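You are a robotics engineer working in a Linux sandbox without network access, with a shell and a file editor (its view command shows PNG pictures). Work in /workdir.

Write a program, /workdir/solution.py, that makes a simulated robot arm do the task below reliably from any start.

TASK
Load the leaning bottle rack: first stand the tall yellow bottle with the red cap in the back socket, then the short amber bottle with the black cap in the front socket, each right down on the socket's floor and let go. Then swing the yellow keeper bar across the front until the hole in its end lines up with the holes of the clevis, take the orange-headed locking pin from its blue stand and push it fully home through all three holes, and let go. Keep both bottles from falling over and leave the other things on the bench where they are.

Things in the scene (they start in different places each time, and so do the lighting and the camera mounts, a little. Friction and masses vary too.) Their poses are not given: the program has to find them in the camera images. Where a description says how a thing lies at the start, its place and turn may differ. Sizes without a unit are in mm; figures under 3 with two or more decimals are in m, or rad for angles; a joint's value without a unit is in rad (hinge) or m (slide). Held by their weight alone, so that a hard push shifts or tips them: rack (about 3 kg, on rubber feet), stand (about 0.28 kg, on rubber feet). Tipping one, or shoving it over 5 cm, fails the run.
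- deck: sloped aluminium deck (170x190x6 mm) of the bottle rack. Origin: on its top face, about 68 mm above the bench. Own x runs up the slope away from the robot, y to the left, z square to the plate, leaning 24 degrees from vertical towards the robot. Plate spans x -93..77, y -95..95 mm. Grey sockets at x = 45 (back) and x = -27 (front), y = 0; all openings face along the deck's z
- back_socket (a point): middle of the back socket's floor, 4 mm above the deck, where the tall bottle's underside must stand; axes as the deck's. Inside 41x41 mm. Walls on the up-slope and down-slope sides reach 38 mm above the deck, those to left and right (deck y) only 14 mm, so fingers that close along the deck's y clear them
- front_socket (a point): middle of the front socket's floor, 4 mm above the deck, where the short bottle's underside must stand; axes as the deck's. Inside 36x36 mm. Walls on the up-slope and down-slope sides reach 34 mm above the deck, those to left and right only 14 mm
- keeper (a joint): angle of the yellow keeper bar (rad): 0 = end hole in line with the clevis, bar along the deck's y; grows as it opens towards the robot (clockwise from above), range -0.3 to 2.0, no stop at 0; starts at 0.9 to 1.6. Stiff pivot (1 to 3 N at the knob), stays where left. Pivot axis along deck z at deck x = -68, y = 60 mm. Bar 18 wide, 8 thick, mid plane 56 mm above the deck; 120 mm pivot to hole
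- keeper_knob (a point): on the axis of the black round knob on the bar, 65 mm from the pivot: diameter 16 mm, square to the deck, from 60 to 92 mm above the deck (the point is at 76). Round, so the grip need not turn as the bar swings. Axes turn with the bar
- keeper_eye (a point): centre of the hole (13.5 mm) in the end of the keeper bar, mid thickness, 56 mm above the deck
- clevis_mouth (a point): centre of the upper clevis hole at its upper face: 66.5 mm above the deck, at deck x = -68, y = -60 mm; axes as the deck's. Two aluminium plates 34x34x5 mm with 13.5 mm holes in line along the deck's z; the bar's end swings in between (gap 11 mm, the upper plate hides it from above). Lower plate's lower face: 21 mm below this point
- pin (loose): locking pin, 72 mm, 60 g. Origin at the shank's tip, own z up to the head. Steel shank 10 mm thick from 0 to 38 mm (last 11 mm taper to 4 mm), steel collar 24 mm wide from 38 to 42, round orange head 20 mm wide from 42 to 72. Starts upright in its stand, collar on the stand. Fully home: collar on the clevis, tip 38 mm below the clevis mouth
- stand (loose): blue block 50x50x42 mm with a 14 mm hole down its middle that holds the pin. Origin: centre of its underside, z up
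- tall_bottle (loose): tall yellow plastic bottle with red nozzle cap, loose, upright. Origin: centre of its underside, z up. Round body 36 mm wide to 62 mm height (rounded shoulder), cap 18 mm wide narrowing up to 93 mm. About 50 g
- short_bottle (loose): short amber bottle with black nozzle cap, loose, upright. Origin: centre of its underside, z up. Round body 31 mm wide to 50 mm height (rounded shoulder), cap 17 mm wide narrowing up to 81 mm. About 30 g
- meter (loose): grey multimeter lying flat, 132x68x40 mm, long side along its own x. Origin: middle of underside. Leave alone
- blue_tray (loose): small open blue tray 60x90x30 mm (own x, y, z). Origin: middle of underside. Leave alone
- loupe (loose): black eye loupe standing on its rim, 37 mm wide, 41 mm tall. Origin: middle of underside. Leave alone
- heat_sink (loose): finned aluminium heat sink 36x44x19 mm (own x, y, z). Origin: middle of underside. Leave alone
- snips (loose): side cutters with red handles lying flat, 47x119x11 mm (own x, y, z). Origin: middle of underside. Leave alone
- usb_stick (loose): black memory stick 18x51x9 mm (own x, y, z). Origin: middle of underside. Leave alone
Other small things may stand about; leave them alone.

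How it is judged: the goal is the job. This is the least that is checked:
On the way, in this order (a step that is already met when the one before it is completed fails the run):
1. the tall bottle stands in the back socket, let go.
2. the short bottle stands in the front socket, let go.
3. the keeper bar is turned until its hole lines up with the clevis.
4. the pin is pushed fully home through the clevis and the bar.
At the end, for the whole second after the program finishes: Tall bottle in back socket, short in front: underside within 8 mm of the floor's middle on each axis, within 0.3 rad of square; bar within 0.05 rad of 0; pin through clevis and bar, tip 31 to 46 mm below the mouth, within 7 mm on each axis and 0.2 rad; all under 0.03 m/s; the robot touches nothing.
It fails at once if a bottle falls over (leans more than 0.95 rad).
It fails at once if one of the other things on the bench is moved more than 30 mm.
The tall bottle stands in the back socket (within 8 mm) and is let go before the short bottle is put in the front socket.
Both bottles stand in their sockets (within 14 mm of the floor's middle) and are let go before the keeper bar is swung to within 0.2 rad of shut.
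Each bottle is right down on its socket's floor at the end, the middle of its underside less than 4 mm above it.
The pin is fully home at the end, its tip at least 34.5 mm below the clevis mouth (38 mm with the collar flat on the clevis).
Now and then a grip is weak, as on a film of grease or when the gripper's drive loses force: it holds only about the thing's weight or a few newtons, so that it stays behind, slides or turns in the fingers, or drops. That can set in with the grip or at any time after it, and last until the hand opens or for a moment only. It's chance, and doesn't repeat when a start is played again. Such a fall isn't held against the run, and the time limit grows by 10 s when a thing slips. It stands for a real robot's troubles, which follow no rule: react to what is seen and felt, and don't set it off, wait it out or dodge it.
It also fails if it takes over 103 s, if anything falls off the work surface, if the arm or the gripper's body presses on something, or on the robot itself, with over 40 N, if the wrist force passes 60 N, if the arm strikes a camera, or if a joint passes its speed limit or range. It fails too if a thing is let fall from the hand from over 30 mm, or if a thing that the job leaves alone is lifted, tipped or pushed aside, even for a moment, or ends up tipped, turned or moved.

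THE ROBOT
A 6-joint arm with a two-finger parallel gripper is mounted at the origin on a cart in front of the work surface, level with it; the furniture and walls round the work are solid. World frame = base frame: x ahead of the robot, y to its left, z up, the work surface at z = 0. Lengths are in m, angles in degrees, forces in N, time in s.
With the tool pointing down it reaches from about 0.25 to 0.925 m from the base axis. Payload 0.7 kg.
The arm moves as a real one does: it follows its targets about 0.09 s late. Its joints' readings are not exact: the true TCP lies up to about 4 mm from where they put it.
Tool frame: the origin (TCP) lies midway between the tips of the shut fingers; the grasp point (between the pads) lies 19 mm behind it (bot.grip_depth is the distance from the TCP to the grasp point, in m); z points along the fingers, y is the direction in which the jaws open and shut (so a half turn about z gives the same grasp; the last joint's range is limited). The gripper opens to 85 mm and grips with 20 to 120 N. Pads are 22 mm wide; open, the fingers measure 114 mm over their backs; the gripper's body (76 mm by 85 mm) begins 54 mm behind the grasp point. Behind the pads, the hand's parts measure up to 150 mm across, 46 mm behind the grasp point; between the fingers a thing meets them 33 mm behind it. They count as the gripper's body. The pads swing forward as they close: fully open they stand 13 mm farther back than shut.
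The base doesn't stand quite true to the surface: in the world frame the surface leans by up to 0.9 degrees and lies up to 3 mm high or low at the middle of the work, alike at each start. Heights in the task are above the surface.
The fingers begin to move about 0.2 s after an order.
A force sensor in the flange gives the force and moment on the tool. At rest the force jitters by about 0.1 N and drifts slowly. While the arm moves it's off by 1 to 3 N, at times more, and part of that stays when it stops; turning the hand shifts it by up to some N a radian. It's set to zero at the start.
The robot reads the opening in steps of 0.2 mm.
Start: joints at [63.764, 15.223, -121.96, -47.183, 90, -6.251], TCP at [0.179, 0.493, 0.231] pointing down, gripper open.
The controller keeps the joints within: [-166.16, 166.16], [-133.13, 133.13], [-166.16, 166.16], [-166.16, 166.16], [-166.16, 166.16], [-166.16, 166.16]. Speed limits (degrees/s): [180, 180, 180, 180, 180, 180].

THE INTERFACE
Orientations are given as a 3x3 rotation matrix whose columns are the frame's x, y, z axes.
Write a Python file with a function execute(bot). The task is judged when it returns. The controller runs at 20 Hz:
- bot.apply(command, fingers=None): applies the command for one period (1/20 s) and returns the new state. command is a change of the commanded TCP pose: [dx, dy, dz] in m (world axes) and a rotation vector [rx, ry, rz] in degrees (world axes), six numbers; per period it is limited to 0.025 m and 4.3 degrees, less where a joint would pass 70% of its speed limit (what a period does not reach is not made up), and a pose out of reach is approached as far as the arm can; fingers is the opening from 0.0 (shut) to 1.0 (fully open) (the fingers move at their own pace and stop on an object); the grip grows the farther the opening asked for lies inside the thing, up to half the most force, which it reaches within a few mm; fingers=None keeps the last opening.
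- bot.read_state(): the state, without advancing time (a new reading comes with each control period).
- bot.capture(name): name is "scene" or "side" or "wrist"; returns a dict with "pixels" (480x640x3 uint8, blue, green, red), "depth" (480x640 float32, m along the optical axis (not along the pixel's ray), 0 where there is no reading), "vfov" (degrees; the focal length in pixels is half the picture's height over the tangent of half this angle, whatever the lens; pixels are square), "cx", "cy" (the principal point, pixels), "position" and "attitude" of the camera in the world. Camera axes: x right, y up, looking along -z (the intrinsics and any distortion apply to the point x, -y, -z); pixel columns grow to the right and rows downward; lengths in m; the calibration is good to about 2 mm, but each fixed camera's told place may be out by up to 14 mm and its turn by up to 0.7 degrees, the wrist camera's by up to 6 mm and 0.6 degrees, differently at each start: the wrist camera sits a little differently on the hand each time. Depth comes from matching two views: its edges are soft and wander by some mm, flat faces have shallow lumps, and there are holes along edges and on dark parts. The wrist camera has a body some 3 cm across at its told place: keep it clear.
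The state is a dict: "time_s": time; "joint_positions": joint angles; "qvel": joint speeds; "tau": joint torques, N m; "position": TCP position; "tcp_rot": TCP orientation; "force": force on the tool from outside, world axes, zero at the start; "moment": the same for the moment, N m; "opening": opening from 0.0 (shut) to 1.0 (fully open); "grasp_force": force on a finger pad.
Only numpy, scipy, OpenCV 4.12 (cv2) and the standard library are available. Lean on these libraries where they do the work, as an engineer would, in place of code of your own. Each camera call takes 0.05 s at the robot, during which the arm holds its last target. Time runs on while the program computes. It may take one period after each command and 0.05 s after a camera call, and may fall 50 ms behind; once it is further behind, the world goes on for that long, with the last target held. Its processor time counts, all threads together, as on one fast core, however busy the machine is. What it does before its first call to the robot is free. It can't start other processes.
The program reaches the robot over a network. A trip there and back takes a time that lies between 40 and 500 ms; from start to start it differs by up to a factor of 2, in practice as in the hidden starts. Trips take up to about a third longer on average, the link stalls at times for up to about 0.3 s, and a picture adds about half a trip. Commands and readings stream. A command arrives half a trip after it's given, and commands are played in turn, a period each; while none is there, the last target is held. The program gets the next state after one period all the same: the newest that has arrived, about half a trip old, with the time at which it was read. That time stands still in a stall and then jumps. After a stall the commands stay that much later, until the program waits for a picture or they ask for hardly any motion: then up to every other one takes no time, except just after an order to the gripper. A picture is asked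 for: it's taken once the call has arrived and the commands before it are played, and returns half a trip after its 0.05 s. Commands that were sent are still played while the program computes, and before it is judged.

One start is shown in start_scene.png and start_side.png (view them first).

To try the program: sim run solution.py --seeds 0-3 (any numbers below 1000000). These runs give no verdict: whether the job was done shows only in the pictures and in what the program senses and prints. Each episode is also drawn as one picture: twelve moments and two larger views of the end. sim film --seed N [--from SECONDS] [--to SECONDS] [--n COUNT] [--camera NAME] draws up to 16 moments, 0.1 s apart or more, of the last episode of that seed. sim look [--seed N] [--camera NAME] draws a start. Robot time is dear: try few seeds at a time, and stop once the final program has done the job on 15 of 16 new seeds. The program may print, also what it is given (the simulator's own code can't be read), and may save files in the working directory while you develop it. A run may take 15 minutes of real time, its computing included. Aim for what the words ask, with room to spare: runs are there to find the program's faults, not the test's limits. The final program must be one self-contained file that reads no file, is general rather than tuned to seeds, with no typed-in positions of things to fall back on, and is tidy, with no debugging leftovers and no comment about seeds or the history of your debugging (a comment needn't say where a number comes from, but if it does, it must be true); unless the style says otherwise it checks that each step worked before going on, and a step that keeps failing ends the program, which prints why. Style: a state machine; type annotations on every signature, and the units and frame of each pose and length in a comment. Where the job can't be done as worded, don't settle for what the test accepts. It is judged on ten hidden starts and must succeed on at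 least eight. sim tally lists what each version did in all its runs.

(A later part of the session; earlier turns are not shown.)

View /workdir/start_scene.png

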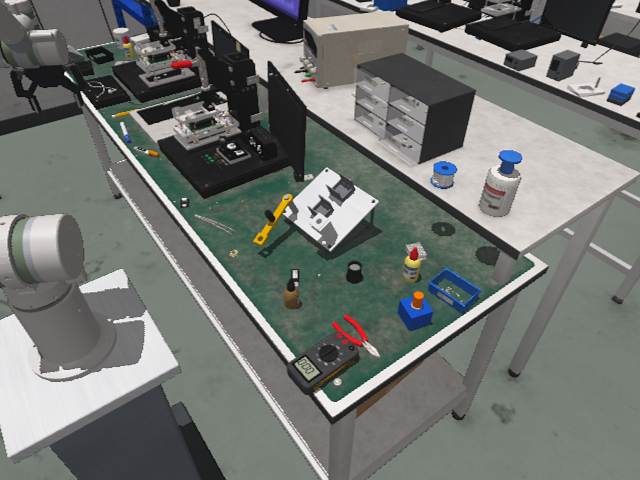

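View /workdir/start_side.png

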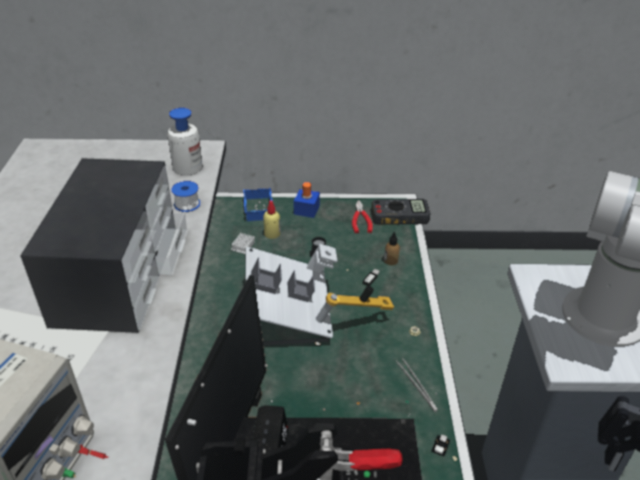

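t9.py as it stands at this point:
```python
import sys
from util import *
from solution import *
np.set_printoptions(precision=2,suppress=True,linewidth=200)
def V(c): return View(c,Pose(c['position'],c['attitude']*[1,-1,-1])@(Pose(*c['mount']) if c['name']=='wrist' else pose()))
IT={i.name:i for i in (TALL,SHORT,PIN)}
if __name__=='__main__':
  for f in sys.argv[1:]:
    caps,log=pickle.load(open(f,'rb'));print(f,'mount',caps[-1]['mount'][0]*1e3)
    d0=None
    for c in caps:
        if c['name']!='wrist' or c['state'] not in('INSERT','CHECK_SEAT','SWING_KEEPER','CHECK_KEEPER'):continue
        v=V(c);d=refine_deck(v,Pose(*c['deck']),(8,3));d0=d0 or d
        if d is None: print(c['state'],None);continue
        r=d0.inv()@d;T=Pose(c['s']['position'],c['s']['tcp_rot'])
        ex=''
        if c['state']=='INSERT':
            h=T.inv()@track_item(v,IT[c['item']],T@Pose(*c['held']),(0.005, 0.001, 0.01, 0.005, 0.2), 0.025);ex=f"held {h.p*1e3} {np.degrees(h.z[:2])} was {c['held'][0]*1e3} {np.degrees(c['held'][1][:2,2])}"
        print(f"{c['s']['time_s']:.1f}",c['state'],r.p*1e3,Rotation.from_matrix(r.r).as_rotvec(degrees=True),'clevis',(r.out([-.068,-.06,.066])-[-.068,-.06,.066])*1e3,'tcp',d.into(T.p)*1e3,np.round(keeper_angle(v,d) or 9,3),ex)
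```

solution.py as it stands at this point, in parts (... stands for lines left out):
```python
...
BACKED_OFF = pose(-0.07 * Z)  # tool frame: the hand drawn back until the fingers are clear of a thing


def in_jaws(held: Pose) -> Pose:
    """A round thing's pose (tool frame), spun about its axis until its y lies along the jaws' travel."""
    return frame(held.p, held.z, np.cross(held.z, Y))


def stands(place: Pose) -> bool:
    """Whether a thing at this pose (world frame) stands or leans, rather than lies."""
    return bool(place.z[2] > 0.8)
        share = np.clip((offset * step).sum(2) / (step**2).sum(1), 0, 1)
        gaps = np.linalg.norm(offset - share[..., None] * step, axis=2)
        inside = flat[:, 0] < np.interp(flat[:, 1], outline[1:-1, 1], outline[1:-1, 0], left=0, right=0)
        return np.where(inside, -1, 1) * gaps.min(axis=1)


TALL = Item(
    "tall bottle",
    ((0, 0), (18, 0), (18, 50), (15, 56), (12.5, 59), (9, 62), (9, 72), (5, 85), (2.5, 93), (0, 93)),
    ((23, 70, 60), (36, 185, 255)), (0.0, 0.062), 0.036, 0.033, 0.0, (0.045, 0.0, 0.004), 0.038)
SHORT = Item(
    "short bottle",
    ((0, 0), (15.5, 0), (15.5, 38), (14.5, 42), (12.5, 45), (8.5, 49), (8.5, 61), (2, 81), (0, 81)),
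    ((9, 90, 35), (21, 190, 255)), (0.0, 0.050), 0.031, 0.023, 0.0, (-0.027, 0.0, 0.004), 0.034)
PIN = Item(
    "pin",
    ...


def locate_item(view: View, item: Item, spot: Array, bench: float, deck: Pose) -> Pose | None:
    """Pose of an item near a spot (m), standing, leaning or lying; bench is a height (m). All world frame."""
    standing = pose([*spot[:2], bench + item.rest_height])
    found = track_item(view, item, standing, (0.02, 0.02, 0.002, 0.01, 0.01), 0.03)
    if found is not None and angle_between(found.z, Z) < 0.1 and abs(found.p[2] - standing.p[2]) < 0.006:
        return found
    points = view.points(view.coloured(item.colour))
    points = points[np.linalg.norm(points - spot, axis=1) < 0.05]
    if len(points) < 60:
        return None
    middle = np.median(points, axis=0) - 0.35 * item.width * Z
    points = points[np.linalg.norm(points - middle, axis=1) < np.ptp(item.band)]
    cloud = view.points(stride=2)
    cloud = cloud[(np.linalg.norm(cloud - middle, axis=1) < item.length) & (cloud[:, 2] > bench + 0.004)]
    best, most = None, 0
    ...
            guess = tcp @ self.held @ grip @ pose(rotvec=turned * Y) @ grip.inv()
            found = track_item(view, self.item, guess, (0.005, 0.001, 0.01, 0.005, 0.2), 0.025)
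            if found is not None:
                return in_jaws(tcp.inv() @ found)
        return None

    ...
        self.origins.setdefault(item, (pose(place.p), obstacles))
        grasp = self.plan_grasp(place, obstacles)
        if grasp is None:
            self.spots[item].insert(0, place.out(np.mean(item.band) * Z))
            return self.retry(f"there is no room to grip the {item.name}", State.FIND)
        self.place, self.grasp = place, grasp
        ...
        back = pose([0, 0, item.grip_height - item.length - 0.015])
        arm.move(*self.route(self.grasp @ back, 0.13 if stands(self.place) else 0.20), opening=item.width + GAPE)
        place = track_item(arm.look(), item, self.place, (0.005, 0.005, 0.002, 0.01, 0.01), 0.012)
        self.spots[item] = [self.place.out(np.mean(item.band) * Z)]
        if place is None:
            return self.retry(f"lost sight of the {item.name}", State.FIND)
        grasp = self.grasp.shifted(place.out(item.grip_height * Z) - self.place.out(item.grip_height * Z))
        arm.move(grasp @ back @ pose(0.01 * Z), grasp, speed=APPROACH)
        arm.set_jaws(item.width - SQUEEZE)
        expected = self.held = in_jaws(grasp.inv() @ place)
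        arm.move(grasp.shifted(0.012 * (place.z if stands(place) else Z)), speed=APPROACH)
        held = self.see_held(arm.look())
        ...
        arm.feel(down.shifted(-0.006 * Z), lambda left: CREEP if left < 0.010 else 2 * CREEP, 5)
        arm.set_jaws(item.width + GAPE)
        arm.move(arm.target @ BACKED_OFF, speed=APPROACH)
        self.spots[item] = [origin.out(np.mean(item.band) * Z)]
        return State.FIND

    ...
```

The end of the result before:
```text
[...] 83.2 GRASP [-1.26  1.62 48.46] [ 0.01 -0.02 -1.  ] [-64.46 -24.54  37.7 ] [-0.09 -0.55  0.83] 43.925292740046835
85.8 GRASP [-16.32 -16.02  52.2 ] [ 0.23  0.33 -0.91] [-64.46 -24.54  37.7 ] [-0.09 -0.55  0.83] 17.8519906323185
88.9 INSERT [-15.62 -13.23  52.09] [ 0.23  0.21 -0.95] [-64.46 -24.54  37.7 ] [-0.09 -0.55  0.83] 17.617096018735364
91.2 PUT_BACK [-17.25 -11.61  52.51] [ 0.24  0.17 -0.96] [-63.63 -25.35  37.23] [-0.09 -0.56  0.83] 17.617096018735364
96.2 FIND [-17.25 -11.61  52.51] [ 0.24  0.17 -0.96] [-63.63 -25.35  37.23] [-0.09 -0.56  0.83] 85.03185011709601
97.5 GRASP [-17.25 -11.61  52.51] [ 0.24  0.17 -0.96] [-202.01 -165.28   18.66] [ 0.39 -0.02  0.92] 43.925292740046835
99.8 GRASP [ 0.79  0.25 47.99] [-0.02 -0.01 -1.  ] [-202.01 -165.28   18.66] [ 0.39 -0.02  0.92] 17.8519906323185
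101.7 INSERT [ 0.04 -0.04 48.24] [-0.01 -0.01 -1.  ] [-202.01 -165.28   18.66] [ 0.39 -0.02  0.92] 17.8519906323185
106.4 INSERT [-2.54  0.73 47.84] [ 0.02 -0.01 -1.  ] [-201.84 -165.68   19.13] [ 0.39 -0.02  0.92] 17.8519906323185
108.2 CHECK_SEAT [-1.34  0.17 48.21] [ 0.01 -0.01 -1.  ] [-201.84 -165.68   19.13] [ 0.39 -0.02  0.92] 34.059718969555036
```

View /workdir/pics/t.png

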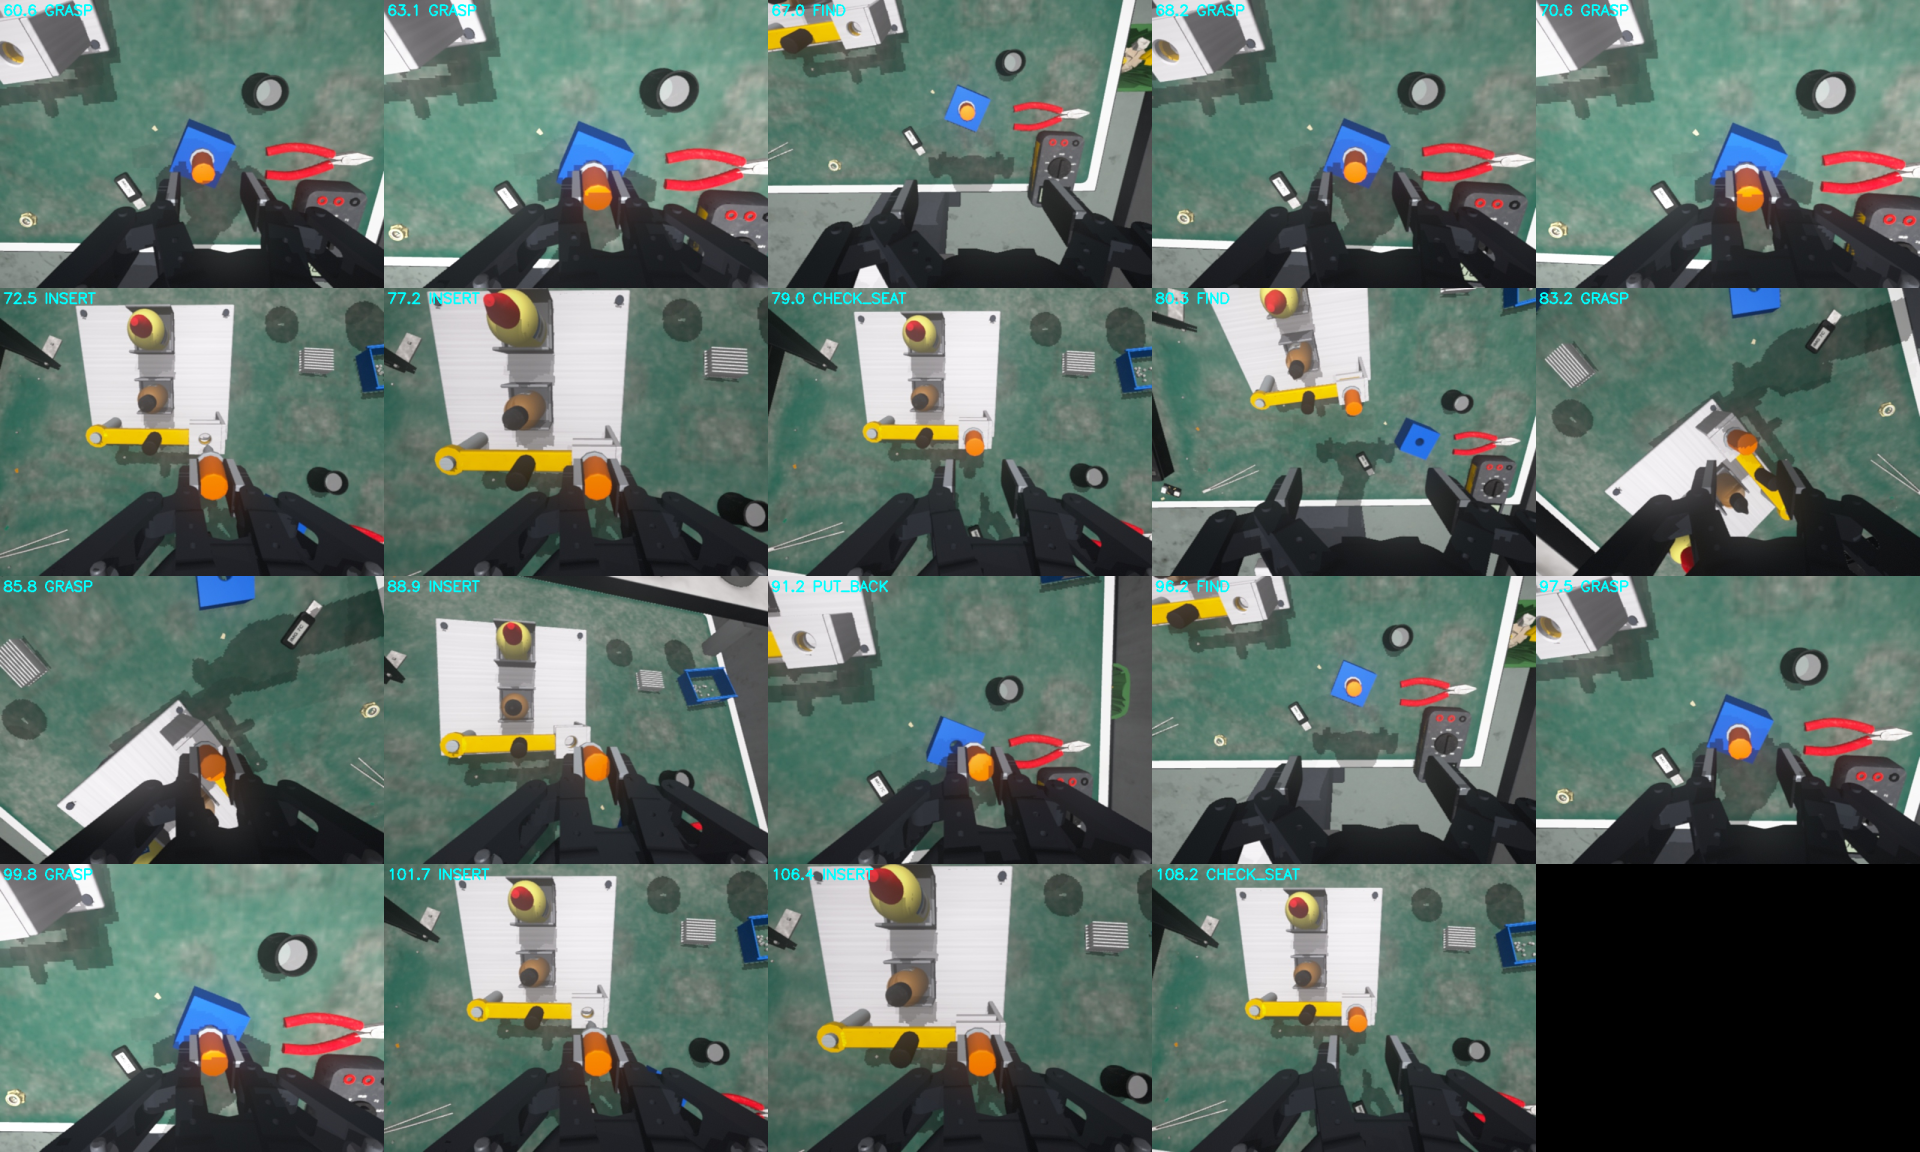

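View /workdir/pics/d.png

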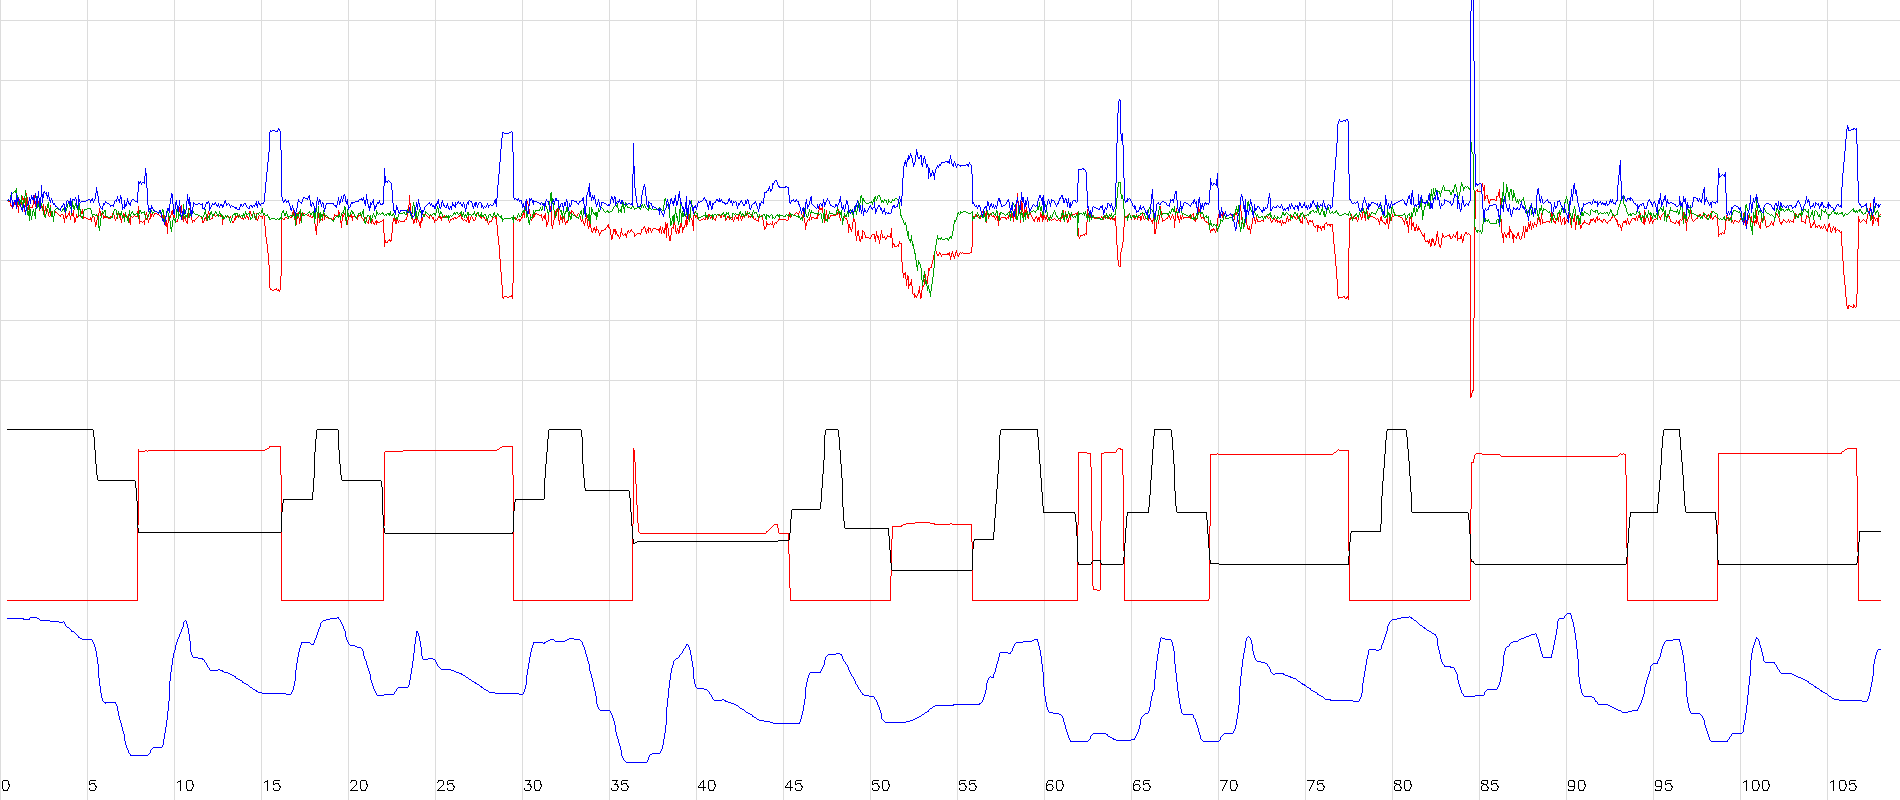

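```bash
cd /workdir; python3 - <<'E'
s=open('solution.py').read()
def rep(a,b):
    global s
    assert a in s,a
    s=s.replace(a,b)
def between(a,b,new):
    global s
    i=s.index(a);j=s.index(b,i)
    s=s[:i]+new+s[j:]
between("def in_jaws","def stands","")
rep('''        return np.where(inside, -1, 1) * gaps.min(axis=1)
''','''        return np.where(inside, -1, 1) * gaps.min(axis=1)

    def middle(self, place: Pose) -> Array:
        """Middle (m, place's parent frame) of the gripped part."""
        return place.out(np.mean(self.band) * Z)

    def in_jaws(self, held: Pose) -> Pose:
        """A held pose (tool frame) laid flat against the pads, with its y along the jaws' travel."""
        axis = unit(held.z * [1, 0, 1])
        return frame(self.middle(held) - np.mean(self.band) * axis, axis, np.cross(axis, Y))
''')
rep("return in_jaws(tcp.inv() @ found)","return self.item.in_jaws(tcp.inv() @ found)")
rep("self.held = in_jaws(","self.held = item.in_jaws(")
rep("self.place.out(np.mean(item.band) * Z)","item.middle(self.place)")
rep("place.out(np.mean(item.band) * Z)","item.middle(place)")
rep("origin.out(np.mean(item.band) * Z)","item.middle(origin)")
rep('''        return found
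    points = view.points(view.coloured(item.colour))
''','''        return found
    home = deck @ pose(item.seat)
    raised = home @ pose(max(home.into(spot)[2] - item.band[1], 0) * Z)
    found = track_item(view, item, raised, (0.003, 0.003, 0.02, 0.05, 0.05), 0.02)
    if found is not None and angle_between(found.z, home.z) < 0.25:
        return found
    points = view.points(view.coloured(item.colour))
''')
rep('"""Pose of an item near a spot (m), standing, leaning or lying; bench is a height (m). All world frame."""','''"""Pose of an item near a spot (m): on the bench, in its seat or lying anyhow.

    bench is the surface's height (m). All in the world frame.
    """''')
open('solution.py','w').write(s)
E
python3 - <<'E'
import sys;sys.path.insert(0,'/workdir')
from t9 import *
for f in('r_2264199','r_2266039','r_2267692'):
  caps,log=pickle.load(open(f'/workdir/data/{f}.pkl','rb'))
  for c in caps:
    if c['state']=='FIND':
        it=IT[c['item']];v=V(c);d=Pose(*c['deck']);sp=spot_item(v,it)
        p=locate_item(v,it,sp[0],.002,d) if sp else None;print(round(c['s']['time_s']),it.name,len(sp),p and (d.into(p.p)*1e3,p.z@d.r))
E
awk 'length>120{print FILENAME": "FNR}' solution.py; sed -n '1,260p' solution.py
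```

```bash
cd /workdir; sed -n '545,960p' solution.py
```

```text
5 tall bottle 1 (array([ -78.24, -218.81,  -39.66]), array([ 0.41, -0.02,  0.91]))
19 tall bottle 1 (array([41.34, -0.04,  4.15]), array([ 0.  , -0.01,  1.  ]))
33 short bottle 2 (array([-164.02, -298.84,   -1.68]), array([ 0.4 , -0.01,  0.92]))
59 pin 0 None
67 pin 1 (array([-201.78, -164.04,   19.25]), array([ 0.37, -0.  ,  0.93]))
80 pin 1 (array([-68.49, -60.98,  27.07]), array([-0.03,  0.03,  1.  ]))
96 pin 0 None
6 tall bottle 1 (array([-144.38, -235.34,   -9.27]), array([0.39, 0.01, 0.92]))
21 short bottle 1 (array([-255.57, -144.95,   39.24]), array([0.4 , 0.01, 0.92]))
36 short bottle 1 (array([-254.19, -142.6 ,   39.17]), array([ 0.39, -0.01,  0.92]))
50 short bottle 1 (array([-30.07,   1.21,   4.71]), array([-0.01,  0.01,  1.  ]))
75 pin 1 (array([ -77.51, -217.05,  -35.52]), array([0.35, 0.  , 0.94]))
83 pin 1 (array([ -78.98, -215.8 ,  -35.14]), array([0.36, 0.02, 0.93]))
5 tall bottle 1 (array([-143.33, -191.25,  -10.11]), array([ 0.4 , -0.02,  0.92]))
20 short bottle 1 (array([ -45.74, -343.53,  -55.31]), array([ 0.41, -0.01,  0.91]))
51 pin 1 (array([   4.99, -267.7 ,  -74.08]), array([ 0.38, -0.01,  0.93]))
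63 pin 2 (array([-128.33, -140.61,   -0.57]), array([-0.82,  0.51,  0.26]))
82 pin 1 (array([   6.47, -267.77,  -74.34]), array([ 0.36, -0.04,  0.93]))
"""Load the leaning bottle rack, swing its keeper shut and lock it with the pin.

Units: metres, radians, seconds and newtons unless a comment says otherwise.
Frames:
  world  the robot's base frame, z up
  tool   origin at the TCP, z along the fingers, y the jaws' travel, wrist camera on the +x side
  deck   origin on the rack's plate, x up the slope, y to the left, z square to the plate
  item   origin at a bottle's underside or the pin's tip, z along its axis to the cap or head
  camera x right, y down, z along the line of sight
"""
from __future__ import annotations

from collections import Counter, deque
from dataclasses import dataclass
from enum import Enum, auto
from typing import Any, Callable, Sequence

import cv2
import numpy as np
from scipy.ndimage import uniform_filter1d
from scipy.optimize import least_squares
from scipy.spatial.distance import cdist
from scipy.spatial.transform import Rotation
from scipy.stats import theilslopes

Array = np.ndarray
Vector = Sequence[float] | Array
ColourRange = tuple[tuple[int, int, int], tuple[int, int, int]]  # lowest and highest OpenCV HSV
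X, Y, Z = np.eye(3)

# Arm. Link lengths (m) are fitted to the robot's own joint and TCP readings.
PERIOD = 0.05  # s
SHOULDER_HEIGHT, UPPER_ARM, FOREARM = 0.2548, 0.4607, 0.3438
SIDE_OFFSET, WRIST_LINK, TOOL_LENGTH = 0.0572, 0.1672, 0.2158
JOINT_RANGE = np.radians([163, 130, 163, 163, 163, 163])  # rad, just inside the controller's
JOINT_RATE = np.radians(105)  # rad/s
TURN_RATE = np.radians(70)  # rad/s, of the tool
WRIST_RADIUS = 0.065  # m, of a ball round each wrist joint
WORK_RANGE = (0.28, 0.85)  # m from the base axis, within which things are looked for
TRAVEL, APPROACH, CREEP = 0.28, 0.10, 0.006  # m/s, of the TCP
OVERRUN = 0.25  # s, about how long the arm goes on after a contact before it is stopped

# Gripper (m, tool frame).
FULL_OPENING = 0.085
PAD_HALF_WIDTH, PAD_LENGTH, PAD_RUBBER = 0.011, 0.0375, 0.0013
PAD_CORNER = 0.0018  # what the rounding takes off a pad's corner, as the wrist camera sees it
OPEN_SETBACK = 0.0135  # of the fingertips behind the TCP when fully open
SQUEEZE = 0.005  # how far inside a thing's width the jaws are ordered
FIRM_GRIP = 20.0  # N on a pad, the least for carrying a thing away
GAPE = 0.024  # how much wider than a thing they are on the way to it

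# Rack (m, deck frame).
DECK_LEAN = np.radians(24)
DECK_X, DECK_HALF_Y, DECK_THICKNESS = (-0.093, 0.077), 0.095, 0.006
DECK_INSET = 0.001  # the outline in pictures lies about this far inside the plate's nominal edge
PIVOT = np.array([-0.068, 0.060, 0.0])
BAR_HEIGHT, BAR_WIDTH = 0.056, 0.018
KNOB_ARM, KNOB_WIDTH, KNOB_GRIP_HEIGHT = 0.065, 0.016, 0.071
KEEPER_AIM, KEEPER_TOLERANCE = 0.007, 0.02  # rad: while the knob is held, and once it is let go

CARRY_HEIGHT = 0.14  # m, world z at which a carried thing's low end clears all loose things
MIN_CLEARANCE = 0.003  # m, between the hand and anything it is not to touch
MAX_TRIES = 5


class StepFailed(Exception):
    """A step cannot be done; the message says why."""


# ---------------------------------------------------------------- geometry


@dataclass(frozen=True)
class Pose:
    """A frame within a parent frame: origin p (m) and axes r (columns)."""

    p: Array
    r: Array

    def __matmul__(self, other: Pose) -> Pose:
        return Pose(self.p + self.r @ other.p, self.r @ other.r)

    def inv(self) -> Pose:
        return Pose(-self.r.T @ self.p, self.r.T)

    def out(self, points: Vector) -> Array:
        """Points (m) from this frame to the parent frame."""
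        return np.asarray(points) @ self.r.T + self.p

    def into(self, points: Vector) -> Array:
        """Points (m) from the parent frame to this frame."""
        return (np.asarray(points) - self.p) @ self.r

    def shifted(self, by: Vector) -> Pose:
        """The same frame moved by a vector (m, parent frame)."""
        return Pose(self.p + by, self.r)

    @property
    def z(self) -> Array:
        return self.r[:, 2]


def pose(p: Vector = (0, 0, 0), rotvec: Vector = (0, 0, 0)) -> Pose:
    """A pose from its origin (m) and rotation vector (rad), both in the parent frame."""
    return Pose(np.array(p, float), cv2.Rodrigues(np.array(rotvec, float))[0])


def unit(v: Array) -> Array:
    return v / np.linalg.norm(v, axis=-1, keepdims=True)


def frame(origin: Vector, z_axis: Array, x_hint: Array) -> Pose:
    """The frame at origin (m) with this z axis and its x axis nearest x_hint, all in one frame."""
    z = unit(z_axis)
    y = unit(np.cross(z, x_hint))
    return Pose(np.array(origin, float), np.column_stack([np.cross(y, z), y, z]))


def angle_between(a: Array, b: Array) -> float:
    """Angle (rad) between two unit vectors."""
    return float(np.arccos(np.clip(a @ b, -1, 1)))


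def thin(points: Array, count: int) -> Array:
    """At most count evenly picked rows."""
    return points[:: len(points) // count + 1]


FACING_DOWN = pose(rotvec=np.pi * X)  # turns a frame into a tool frame pointing along its -z
BACKED_OFF = pose(-0.07 * Z)  # tool frame: the hand drawn back until the fingers are clear of a thing


def stands(place: Pose) -> bool:
    """Whether a thing at this pose (world frame) stands or leans, rather than lies."""
    return bool(place.z[2] > 0.8)


def joint_angles(tcp: Pose) -> Array:
    """Elbow-up joint angles (rad) for a TCP pose (world frame); NaN if it is out of reach."""
    wrist = tcp.p - TOOL_LENGTH * tcp.z
    with np.errstate(invalid="ignore"):
        q1 = np.arctan2(wrist[1], wrist[0]) - np.arcsin(SIDE_OFFSET / np.hypot(*wrist[:2]))
        plane = pose(rotvec=q1 * Z)
        wrist, along = plane.into(wrist), plane.into(tcp.z)
        swing, pitch = np.arcsin(along[1]), np.arctan2(-along[2], along[0])
        reach = wrist[0] - WRIST_LINK * np.sin(pitch)
        rise = wrist[2] - WRIST_LINK * np.cos(pitch) - SHOULDER_HEIGHT
        bend = np.arccos((reach**2 + rise**2 - UPPER_ARM**2 - FOREARM**2) / (2 * UPPER_ARM * FOREARM))
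    q2 = np.arctan2(reach, rise) - np.arctan2(FOREARM * np.sin(bend), UPPER_ARM + FOREARM * np.cos(bend))
    side = (plane @ pose(rotvec=pitch * Y) @ pose(rotvec=swing * Z)).into(tcp.r[:, 0])
    return np.array([q1, q2, -bend, pitch - q2 - bend, swing + np.pi / 2, np.arctan2(-side[1], side[2])])


def timed_knots(start: Pose, waypoints: Sequence[Pose], speed: float) -> Array | None:
    """Rows of time (s), TCP position (m) and axes (world frame) along straight legs; None if out of reach.

    The timing keeps within speed (m/s) and the turning and joint rates.
    """
    rows, joints = [np.concatenate([[0], start.p, start.r.ravel()])], joint_angles(start)
    for goal in waypoints:
        turn = Rotation.from_matrix(start.r.T @ goal.r).as_rotvec()
        span = max(np.linalg.norm(goal.p - start.p) / speed, np.linalg.norm(turn) / TURN_RATE, 1e-3)
        parts = int(span / 0.15) + 1
        for share in np.arange(1, parts + 1) / parts:
            knot = (start @ pose(rotvec=share * turn)).shifted(share * (goal.p - start.p))
            before, joints = joints, joint_angles(knot)
            stride = np.abs(joints - before).max()
            if not np.all(np.abs(joints) < JOINT_RANGE) or stride > 1:
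                return None
            time = rows[-1][0] + max(span / parts, stride / JOINT_RATE)
            rows.append(np.concatenate([[time], knot.p, knot.r.ravel()]))
        start = goal
    return np.array(rows)


def in_work_range(points: Array) -> Array:
    """Which points (m, world frame) are at a working distance from the robot."""
    radius = np.hypot(points[..., 0], points[..., 1])
    return (radius > WORK_RANGE[0]) & (radius < WORK_RANGE[1])


def clearance(tcp: Pose, opening: float, obstacles: Array) -> float:
    """Gap (m) from the hand and wrist, at a TCP pose and opening (m), to obstacle points (world frame)."""
    q = joint_angles(tcp)
    if not np.all(np.abs(q) < JOINT_RANGE - 0.05) or q[2] > -0.4:  # keep some elbow bend in hand
        return -np.inf
    boxes = np.array([  # centre and half size (m, tool frame)
        [[0, 0, -0.022], [0.012, opening / 2 + 0.015, 0.022]],  # fingers
        [[0, 0, -0.072], [0.020, 0.060 + 0.18 * opening, 0.028]],  # linkage
        [[0, 0, -0.166], [0.043, 0.043, 0.093]],  # body
        [[0.078, -0.012, -0.143], [0.022, 0.022, 0.022]],  # camera
    ])
    link = WRIST_LINK * (pose(rotvec=q[0] * Z) @ pose(rotvec=(q[1] - q[2] + q[3]) * Y)).z
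    balls = tcp.p - TOOL_LENGTH * tcp.z - np.outer([0, 0.5, 1], link)
    above_bench = float(balls[:, 2].min() - WRIST_RADIUS - 0.02)
    if len(obstacles) < 4:
        return above_bench
    outside = np.abs(tcp.into(obstacles)[:, None] - boxes[:, 0]) - boxes[:, 1]
    gaps = np.linalg.norm(np.maximum(outside, 0), axis=2) + np.minimum(outside.max(axis=2), 0)
    gaps = np.minimum(gaps.min(axis=1), cdist(obstacles, balls).min(axis=1) - WRIST_RADIUS)
    return min(above_bench, float(np.partition(gaps, 3)[3]))  # a few stray depth readings do not count


# ---------------------------------------------------------------- the things to be placed


@dataclass(frozen=True)
class Item:
    """A round thing and its place in the rack."""

    name: str
    profile: tuple[tuple[float, float], ...]  # outline as (radius, height) in mm, item frame
    colour: ColourRange  # of the gripped part
    band: tuple[float, float]  # m, item z: where the gripped part begins and ends
    width: float  # m, of the gripped part
    grip_height: float  # m, item z of the TCP when gripped
    rest_height: float  # m, of the item's origin above the bench at the start
    seat: tuple[float, float, float]  # m, deck frame: the item's origin when home
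    entry: float  # m, deck z of the rim that the item has to pass

    @property
    def length(self) -> float:
        return self.profile[-1][1] / 1000

    def distance(self, points: Array) -> Array:
        """Signed distance (m, positive outside) of points (m, item frame) from the surface."""
        outline = np.array(self.profile) / 1000
        start, step = outline[:-1], np.diff(outline, axis=0)
        flat = np.column_stack([np.hypot(points[:, 0], points[:, 1]), points[:, 2]])
        offset = flat[:, None] - start
        share = np.clip((offset * step).sum(2) / (step**2).sum(1), 0, 1)
        gaps = np.linalg.norm(offset - share[..., None] * step, axis=2)
        inside = flat[:, 0] < np.interp(flat[:, 1], outline[1:-1, 1], outline[1:-1, 0], left=0, right=0)
        return np.where(inside, -1, 1) * gaps.min(axis=1)

    def middle(self, place: Pose) -> Array:
        """Middle (m, place's parent frame) of the gripped part."""
        return place.out(np.mean(self.band) * Z)

    def in_jaws(self, held: Pose) -> Pose:
        """A held pose (tool frame) laid flat against the pads, with its y along the jaws' travel."""
        axis = unit(held.z * [1, 0, 1])
        return frame(self.middle(held) - np.mean(self.band) * axis, axis, np.cross(axis, Y))


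TALL = Item(
    "tall bottle",
    ((0, 0), (18, 0), (18, 50), (15, 56), (12.5, 59), (9, 62), (9, 72), (5, 85), (2.5, 93), (0, 93)),
    ((23, 70, 60), (36, 185, 255)), (0.0, 0.062), 0.036, 0.033, 0.0, (0.045, 0.0, 0.004), 0.038)
SHORT = Item(
    "short bottle",
    ((0, 0), (15.5, 0), (15.5, 38), (14.5, 42), (12.5, 45), (8.5, 49), (8.5, 61), (2, 81), (0, 81)),
    ((9, 90, 35), (21, 190, 255)), (0.0, 0.050), 0.031, 0.023, 0.0, (-0.027, 0.0, 0.004), 0.034)
PIN = Item(
    "pin",
    ((0, 0), (2, 0), (5, 11), (5, 38), (12, 38), (12, 42), (10, 42), (10, 72), (0, 72)),
    ((5, 150, 80), (27, 255, 255)), (0.042, 0.072), 0.020, 0.048, 0.004, (-0.068, -0.060, 0.0285), 0.0665)
KEEPER_COLOUR: ColourRange = ((19, 180, 70), (33, 255, 255))
```

```text

# ---------------------------------------------------------------- the arm


class Arm:
    """Moves, grips, feels and takes pictures. All poses are TCP poses in the world frame."""

    def __init__(self, bot: Any) -> None:
        self.bot = bot
        self.state = bot.read_state()
        self.target = self.tcp
        self.forces: deque[Array] = deque([self.state["force"]], maxlen=4)
        self.mount = pose()  # the wrist camera in the tool frame

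    @property
    def tcp(self) -> Pose:
        return Pose(np.array(self.state["position"]), np.array(self.state["tcp_rot"]))

    @property
    def opening(self) -> float:
        """Gap between the pads (m)."""
        return self.state["opening"] * FULL_OPENING

    def step(self, to: Pose, opening: float | None = None) -> None:
        """Command a pose, and perhaps an opening (m), for one period."""
        turn = Rotation.from_matrix(to.r @ self.target.r.T).as_rotvec(degrees=True)
        fingers = None if opening is None else opening / FULL_OPENING
        self.state = self.bot.apply(np.concatenate([to.p - self.target.p, turn]), fingers)
        self.forces.append(self.state["force"])
        self.target = to

    def hold(self, seconds: float) -> None:
        for _ in range(round(seconds / PERIOD)):
            self.step(self.target)

    def move(self, *waypoints: Pose, speed: float = TRAVEL, opening: float | None = None) -> None:
        """Move smoothly through the waypoints at speed (m/s), perhaps ordering an opening (m) first."""
        knots = timed_knots(self.target, waypoints, speed)
        if knots is None:
            raise StepFailed(f"the arm cannot reach {waypoints[-1].p.round(3)}")
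        clock = np.arange(-3, knots[-1, 0] / PERIOD + 5) * PERIOD
        path = np.column_stack([np.interp(clock, knots[:, 0], column) for column in knots.T[1:]])
        for width in (7, 3):
            path = uniform_filter1d(path, width, axis=0, mode="nearest")
        for p, r in zip(path[:, :3], Rotation.from_matrix(path[:, 3:].reshape(-1, 3, 3)).as_matrix()):
            self.step(Pose(p, r), opening)
            opening = None

    def feel(self, goal: Pose, speed: Callable[[float], float], limit: float) -> bool:
        """Move straight to goal at speed(distance left), in m/s and m; stop at a force of limit (N).

        Returns whether the force stopped the move.
        """
        rest = np.mean(self.forces, axis=0)
        direction, left = unit(goal.p - self.target.p), np.linalg.norm(goal.p - self.target.p)
        stamp, lag = -1.0, 6  # the last reading's time, and the readings to wait for at the goal
        while lag:
            if self.state["time_s"] > stamp:  # stand still while the link is stalled
                stamp = self.state["time_s"]
                lag -= left == 0
                left = max(left - speed(left) * PERIOD, 0)
            self.step(goal.shifted(-left * direction))
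            if min(np.linalg.norm(self.forces[i] - rest) for i in (-1, -2)) > limit:
                self.step(self.target.shifted(-OVERRUN * speed(left) * direction))
                return True
        return False

    def set_jaws(self, opening: float) -> None:
        """Order an opening (m) and wait until the fingers have come to rest."""
        self.step(self.target, opening)
        self.hold(0.35)
        recent: deque[float] = deque(maxlen=4)
        stamp = self.state["time_s"]
        for _ in range(40):
            self.step(self.target)
            if self.state["time_s"] > stamp:
                stamp = self.state["time_s"]
                recent.append(self.opening)
            arrived = abs(self.opening - opening) < 0.001 or self.state["grasp_force"] > 1
            if len(recent) == 4 and np.ptp(recent) < 0.0005 and arrived:
                return

    def shoot(self, name: str) -> View:
        """A picture in the world frame, with the camera where it is told to be."""
        shot = self.bot.capture(name)
        self.state = self.bot.read_state()
        return View(shot, Pose(np.array(shot["position"]), np.array(shot["attitude"]) * [1, -1, -1]))

    def calibrate(self) -> None:
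        """Find where the wrist camera really sits; the arm must be at rest with the jaws fully open."""
        view = self.shoot("wrist")
        view.camera = self.tcp.inv() @ view.camera
        told = view.camera
        self.mount = told.inv() @ calibrate_mount(view)

    def look(self) -> View:
        """A wrist picture in the world frame once the arm has settled."""
        self.hold(0.2)
        view = self.shoot("wrist")
        view.camera = view.camera @ self.mount
        return view


# ---------------------------------------------------------------- the job


class State(Enum):
    LOCATE_RACK = auto()
    SEARCH = auto()
    FIND = auto()
    GRASP = auto()
    CARRY = auto()
    INSERT = auto()
    CHECK_SEAT = auto()
    PUT_BACK = auto()
    CHECK_KEEPER = auto()
    SWING_KEEPER = auto()
    DONE = auto()


class Job:
    """The state machine: each state's method does one step, checks it and names the next state."""

    def __init__(self, bot: Any) -> None:
        self.arm = Arm(bot)
        self.todo = [TALL, SHORT, PIN]
        self.failures: Counter[tuple[Item, State]] = Counter()
        self.state = State.LOCATE_RACK
        self.deck = pose()  # world frame
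        self.keeper = 0.0  # rad, the bar's angle when last seen
        self.scenery = np.empty((0, 3))  # m, world frame: what stands on and round the bench
        self.spots: dict[Item, list[Array]] = {}  # m, world frame: where to look for each item
        self.origins: dict[Item, tuple[Pose, Array]] = {}  # world frame: where it stood, and obstacles there
        self.place = pose()  # world frame: the current item while it is not held
        self.grasp = pose()  # world frame: the TCP for gripping it
        self.held = pose()  # tool frame: the current item while it is held

    @property
    def item(self) -> Item:
        return self.todo[0]

    def run(self) -> None:
        steps = {State.LOCATE_RACK: self.locate_rack, State.SEARCH: self.search, State.FIND: self.find,
                 State.GRASP: self.pick_up, State.CARRY: self.carry, State.INSERT: self.insert,
                 State.CHECK_SEAT: self.check_seat, State.PUT_BACK: self.put_back,
                 State.CHECK_KEEPER: self.check_keeper, State.SWING_KEEPER: self.swing_keeper}
        while self.state is not State.DONE:
            self.state = steps[self.state]()

    # -- helpers

    def say(self, text: str) -> None:
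        print(f"{self.arm.state['time_s']:5.1f} s  {text}")

    def retry(self, why: str, then: State) -> State:
        """Count a failure of the current step and go on with another state, or give up."""
        self.failures[self.item, self.state] += 1
        if self.failures[self.item, self.state] >= MAX_TRIES:
            raise StepFailed(f"{why} ({MAX_TRIES} failures in this step)")
        self.say(why)
        return then

    def over_deck(self, at: Vector, turn: float = 0.0) -> Pose:
        """TCP pose (world frame) at a point (m, deck frame), square to the deck, turned (rad) about its z."""
        return self.deck @ pose(at, turn * Z) @ FACING_DOWN

    def at_knob(self, angle: float, lift: float = 0.0) -> Pose:
        """TCP pose (world frame) lift (m) above the grip on the knob, at a keeper angle (rad)."""
        knob = PIVOT - KNOB_ARM * np.array([np.sin(angle), np.cos(angle), 0])
        return self.over_deck(knob + (KNOB_GRIP_HEIGHT + lift) * Z, -angle)

    def holding_at(self, height: float) -> Pose:
        """TCP pose (world frame) that puts the held item on its seat's axis at a height (m, deck z)."""
        return self.deck @ pose([*self.item.seat[:2], height]) @ self.held.inv()

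    def route(self, goal: Pose, height: float) -> list[Pose]:
        """Waypoints to a TCP pose (world frame) that cross over at no less than a height (m, world z)."""
        return [tcp.shifted(max(height - tcp.p[2], 0) * Z) for tcp in (self.arm.target, goal)] + [goal]

    def look_at_rack(self) -> View:
        """Take a wrist picture and bring the deck's pose up to date with it."""
        view = self.arm.look()
        self.deck = refine_deck(view, self.deck, (8, 3)) or self.deck
        return view

    def is_gripping(self) -> bool:
        """Whether the pads are still stopped by the current item."""
        return self.arm.opening > self.item.width - SQUEEZE + 0.001 and self.arm.state["grasp_force"] > 0

    def see_held(self, view: View) -> Pose | None:
        """The current item's pose (tool frame) between the fingers, or None if it is not there."""
        if not self.is_gripping():
            return None
        tcp, grip = self.arm.tcp, pose(self.item.grip_height * Z)
        for turned in (0, 0.5, -0.5):  # rad about the jaws' axis
            guess = tcp @ self.held @ grip @ pose(rotvec=turned * Y) @ grip.inv()
            found = track_item(view, self.item, guess, (0.005, 0.001, 0.01, 0.005, 0.2), 0.025)
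            if found is not None:
                return self.item.in_jaws(tcp.inv() @ found)
        return None

    def room(self, tcp: Pose, obstacles: Array) -> float:
        """Least gap (m) to obstacle points of the hand, open round the item at tcp or backed off (world frame)."""
        return min(clearance(at, self.item.width + GAPE, obstacles) for at in (tcp, tcp @ BACKED_OFF))

    def plan_grasp(self, place: Pose, obstacles: Array) -> Pose | None:
        """The best TCP pose for gripping the item at place, clear of obstacle points (m). All world frame."""
        item = self.item
        options: list[tuple[Pose, float]] = []  # each with a cost (m of clearance)
        if stands(place):
            grip = frame(place.out(item.grip_height * Z), place.z, X)
            obstacles = obstacles[grip.into(obstacles)[:, 2] > -0.006]
            options = [(grip @ pose(rotvec=yaw * Z) @ FACING_DOWN, 0.003 * abs(yaw))
                       for yaw in np.radians(np.arange(-90, 91, 10))]
        else:  # a lying item is gripped at a slant from its top end, so that it can be stood up again
            grip = frame(place.out((item.grip_height + 0.008) * Z), place.z, -Z)
            for slant in np.radians([40, 50, 60, 70]):
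                beyond = (item.width / 2 - PAD_HALF_WIDTH * np.cos(slant) - 0.003) / np.sin(slant)
                tcp = grip @ pose(rotvec=-slant * Y) @ FACING_DOWN @ pose(beyond * Z)
                options += [(tcp @ pose(rotvec=flip * Z), 0.01 * slant) for flip in (0, np.pi)]
        rated = [(self.room(tcp, obstacles), cost, tcp) for tcp, cost in options]
        for gap, _, tcp in sorted(rated, key=lambda rating: rating[1] - min(rating[0], 0.02)):
            if gap > MIN_CLEARANCE and (stands(place) or self.plan_put_back(tcp.inv() @ place, tcp)):
                return tcp
        return None

    def plan_put_back(self, held: Pose, start: Pose) -> list[Pose] | None:
        """TCP waypoints (world frame) from start to just above the held (tool frame) item's first place."""
        origin, obstacles = self.origins[self.item]
        rated = []
        for spin in np.radians(np.arange(0, 360, 20)):
            tcp = origin @ pose(rotvec=spin * Z) @ held.inv()
            gap = self.room(tcp, obstacles)
            if gap > MIN_CLEARANCE:
                rated.append((0.004 * Rotation.from_matrix(tcp.r @ start.r.T).magnitude() - min(gap, 0.02), tcp))
        for _, tcp in sorted(rated, key=lambda rating: rating[0]):
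            waypoints = [start.shifted(max(0.22 - start.p[2], 0.02) * Z), tcp.shifted(0.17 * Z), tcp.shifted(0.055 * Z)]
            if timed_knots(start, waypoints, TRAVEL) is not None:
                return waypoints
        return None

    # -- states

    def locate_rack(self) -> State:
        self.arm.calibrate()
        scene = self.arm.shoot("scene")
        rough = detect_deck(scene) or detect_deck(self.arm.shoot("side"))
        if rough is None:
            return self.retry("the rack is not seen by the fixed cameras", State.LOCATE_RACK)
        self.spots = {item: spot_item(scene, item)[:1] for item in self.todo}
        cloud = scene.points(stride=4)
        self.scenery = cloud[(cloud[:, 2] > 0.03) & (cloud[:, 0] > WORK_RANGE[0])]
        self.deck = rough
        self.arm.move(self.over_deck([-0.02, 0, 0.17]))
        view = self.arm.look()
        deck = refine_deck(view, detect_deck(view) or rough, (14, 6, 3))
        if deck is None:
            return self.retry("the rack's deck is not recognised from close by", State.LOCATE_RACK)
        self.deck = deck
        return State.FIND

    def search(self) -> State:
        """Look over the bench with all three cameras for an item that is not where it was."""
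        arm, item = self.arm, self.item
        ends = [self.deck.p] + [origin.p for origin, _ in self.origins.values()]
        middle = (ends[0] + ends[-1]) / 2 - (0.08 + 0.05 * self.failures[item, State.SEARCH]) * X
        arm.move(*self.route(pose([*middle[:2], 0.28]) @ FACING_DOWN, 0.22), opening=FULL_OPENING)
        spots = self.spots[item] = []
        for view in (arm.look(), arm.shoot("scene"), arm.shoot("side")):
            for spot in spot_item(view, item)[:1]:
                if all(np.linalg.norm(spot - other) > 0.05 for other in spots):
                    spots.append(spot)
        return State.FIND if spots else self.retry(f"the {item.name} is nowhere to be seen", State.SEARCH)

    def find(self) -> State:
        """Look down on the item, measure how it lies and choose a grip."""
        arm, item = self.arm, self.item
        if not self.spots[item]:
            return State.SEARCH
        spot = self.spots[item].pop(0)
        above = pose([spot[0] - 0.03, spot[1], max(0.20, spot[2] + 0.11)]) @ FACING_DOWN
        arm.move(*self.route(above, 0.20), opening=FULL_OPENING)
        view = arm.look()
        cloud = view.points(stride=3)
        near = cloud[np.linalg.norm(cloud[:, :2] - spot[:2], axis=1) < 0.15]
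        ground = near[np.abs(near[:, 2]) < 0.012, 2]
        bench = float(np.median(ground)) if len(ground) else 0.0
        place = locate_item(view, item, spot, bench, self.deck)
        if place is None:
            return self.retry(f"the {item.name} is not where it seemed to be", State.FIND)
        near = near[(near[:, 2] > bench + 0.008) & (near[:, 2] < above.p[2] - 0.02)]
        range_to = np.linalg.norm(self.scenery[:, :2] - spot[:2], axis=1)
        obstacles = np.vstack([thin(near[item.distance(place.into(near)) > 0.008], 1500),
                               thin(self.scenery[(range_to > 0.15) & (range_to < 0.4)], 700)])
        self.origins.setdefault(item, (pose(place.p), obstacles))
        grasp = self.plan_grasp(place, obstacles)
        if grasp is None:
            self.spots[item].insert(0, item.middle(place))
            return self.retry(f"there is no room to grip the {item.name}", State.FIND)
        self.place, self.grasp = place, grasp
        return State.GRASP

    def pick_up(self) -> State:
        """Grip the item and check, with a short lift, that it comes along."""
        arm, item = self.arm, self.item
        back = pose([0, 0, item.grip_height - item.length - 0.015])
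        arm.move(*self.route(self.grasp @ back, 0.13 if stands(self.place) else 0.20), opening=item.width + GAPE)
        place = track_item(arm.look(), item, self.place, (0.005, 0.005, 0.002, 0.01, 0.01), 0.012)
        self.spots[item] = [item.middle(self.place)]
        if place is None:
            return self.retry(f"lost sight of the {item.name}", State.FIND)
        grasp = self.grasp.shifted(place.out(item.grip_height * Z) - self.place.out(item.grip_height * Z))
        arm.move(grasp @ back @ pose(0.01 * Z), grasp, speed=APPROACH)
        arm.set_jaws(item.width - SQUEEZE)
        expected = self.held = item.in_jaws(grasp.inv() @ place)
        arm.move(grasp.shifted(0.012 * (place.z if stands(place) else Z)), speed=APPROACH)
        held = self.see_held(arm.look())
        grip = item.grip_height * Z
        if (held is None or arm.state["grasp_force"] < FIRM_GRIP
                or np.linalg.norm(held.out(grip) - expected.out(grip)) > 0.005):
            if self.is_gripping():
                arm.feel(grasp, lambda left: 2 * CREEP, 5)
            arm.set_jaws(item.width + GAPE)
            arm.move(grasp @ back, speed=APPROACH)
            return self.retry(f"the {item.name} is not firmly in the hand", State.FIND)
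        self.held = held
        return State.CARRY if stands(place) else self.retry(f"the {item.name} has to be stood up", State.PUT_BACK)

    def carry(self) -> State:
        arm, item = self.arm, self.item
        drawn = arm.target.shifted(0.045 * (arm.target @ self.held).z)
        lifted = drawn.shifted(max(CARRY_HEIGHT - (drawn @ self.held).p[2], 0) * Z)
        arm.move(drawn, lifted, self.holding_at(0.125), self.holding_at(item.entry + 0.020))
        return State.INSERT

    def insert(self) -> State:
        """Line the item up with its seat as both are seen now, feel it home and let go."""
        arm, item = self.arm, self.item
        held = self.see_held(self.look_at_rack())
        if not self.is_gripping():
            arm.set_jaws(item.width + 0.014)
            return self.retry(f"the {item.name} has slipped out of the hand", State.CHECK_SEAT)
        if held is None or angle_between(held.z, -Z) > 0.2:
            self.held = held or self.held
            arm.move(arm.target.shifted(0.06 * self.deck.z))
            return self.retry(f"the {item.name} has turned in the fingers", State.PUT_BACK)
        slid = np.linalg.norm(held.p - self.held.p)
        if slid > 0.003:
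            self.say(f"the {item.name} has slid {slid * 1000:.0f} mm in the fingers")
        self.held = held
        arm.move(self.holding_at(item.entry + 0.004), speed=APPROACH)
        arm.hold(0.3)
        beyond = 0.003  # m past the seat, so that the force tells when it is reached
        rim = item.entry - item.seat[2] + beyond  # m still to go on passing the rim

        def speed(left: float) -> float:
            return CREEP if left < beyond + 0.003 else 1.5 * CREEP if left > rim - 0.003 else 3 * CREEP

        arm.feel(self.holding_at(item.seat[2] - beyond), speed, 9 if item is PIN else 6)
        self.held = self.see_held(arm.look()) or self.held
        gap = self.deck.into((arm.tcp @ self.held).p)[2] - item.seat[2]
        if gap > 0.005 and self.is_gripping():
            arm.move(arm.target.shifted((rim + 0.015 - gap) * self.deck.z), speed=APPROACH)
            return self.retry(f"the {item.name} stuck {gap * 1000:.0f} mm short of home", State.INSERT)
        arm.set_jaws(item.width + 0.014)
        return State.CHECK_SEAT

    def check_seat(self) -> State:
        arm, item = self.arm, self.item
        arm.move(arm.target.shifted(0.08 * self.deck.z), speed=2 * APPROACH)
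        view = self.look_at_rack()
        home = self.deck @ pose(item.seat)
        place = track_item(view, item, home, (0.003, 0.003, 0.01, 0.05, 0.05), 0.02)
        if place is None:
            return self.retry(f"the {item.name} is not in its place", State.SEARCH)
        off, lean = home.into(place.p), angle_between(place.z, home.z)
        report = f"{np.round(off * 1000, 1)} mm from home, leaning {lean:.2f} rad"
        if np.abs(off[:2]).max() > 0.006 or off[2] > 0.003 or lean > 0.18:
            self.spots[item] = [item.middle(place)]
            return self.retry(f"the {item.name} is not seated: {report}", State.FIND)
        self.say(f"the {item.name} is seated: {report}")
        self.todo.pop(0)
        if not self.todo:
            return State.DONE
        return State.CHECK_KEEPER if self.item is PIN else State.FIND

    def put_back(self) -> State:
        """Stand an item that is held askew where it first stood, to grip it afresh."""
        arm, item = self.arm, self.item
        origin = self.origins[item][0]
        waypoints = self.plan_put_back(self.held, arm.target)
        if waypoints is None:
            raise StepFailed(f"there is no way to stand the {item.name} up")
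        arm.move(*waypoints)
        held = self.see_held(arm.look()) or self.held
        if not self.is_gripping():
            return self.retry(f"the {item.name} has slipped out of the hand", State.SEARCH)
        down = frame(origin.p, Z, (arm.target @ held).r[:, 0]) @ held.inv()
        arm.move(down.shifted((0.045 if item is PIN else 0.015) * Z), speed=APPROACH)
        arm.hold(0.3)
        arm.feel(down.shifted(-0.006 * Z), lambda left: CREEP if left < 0.010 else 2 * CREEP, 5)
        arm.set_jaws(item.width + GAPE)
        arm.move(arm.target @ BACKED_OFF, speed=APPROACH)
        self.spots[item] = [item.middle(origin)]
        return State.FIND

    def check_keeper(self) -> State:
        self.arm.move(self.over_deck([-0.07, 0.01, 0.15]), opening=FULL_OPENING)
        angle = keeper_angle(self.look_at_rack(), self.deck)
        if angle is None:
            return self.retry("the keeper bar is not seen", State.CHECK_KEEPER)
        self.keeper = angle
        if abs(angle) < KEEPER_TOLERANCE:
            self.say(f"the keeper is shut: {angle:.3f} rad")
            return State.FIND
        return self.retry(f"the keeper stands at {angle:.3f} rad", State.SWING_KEEPER)
```

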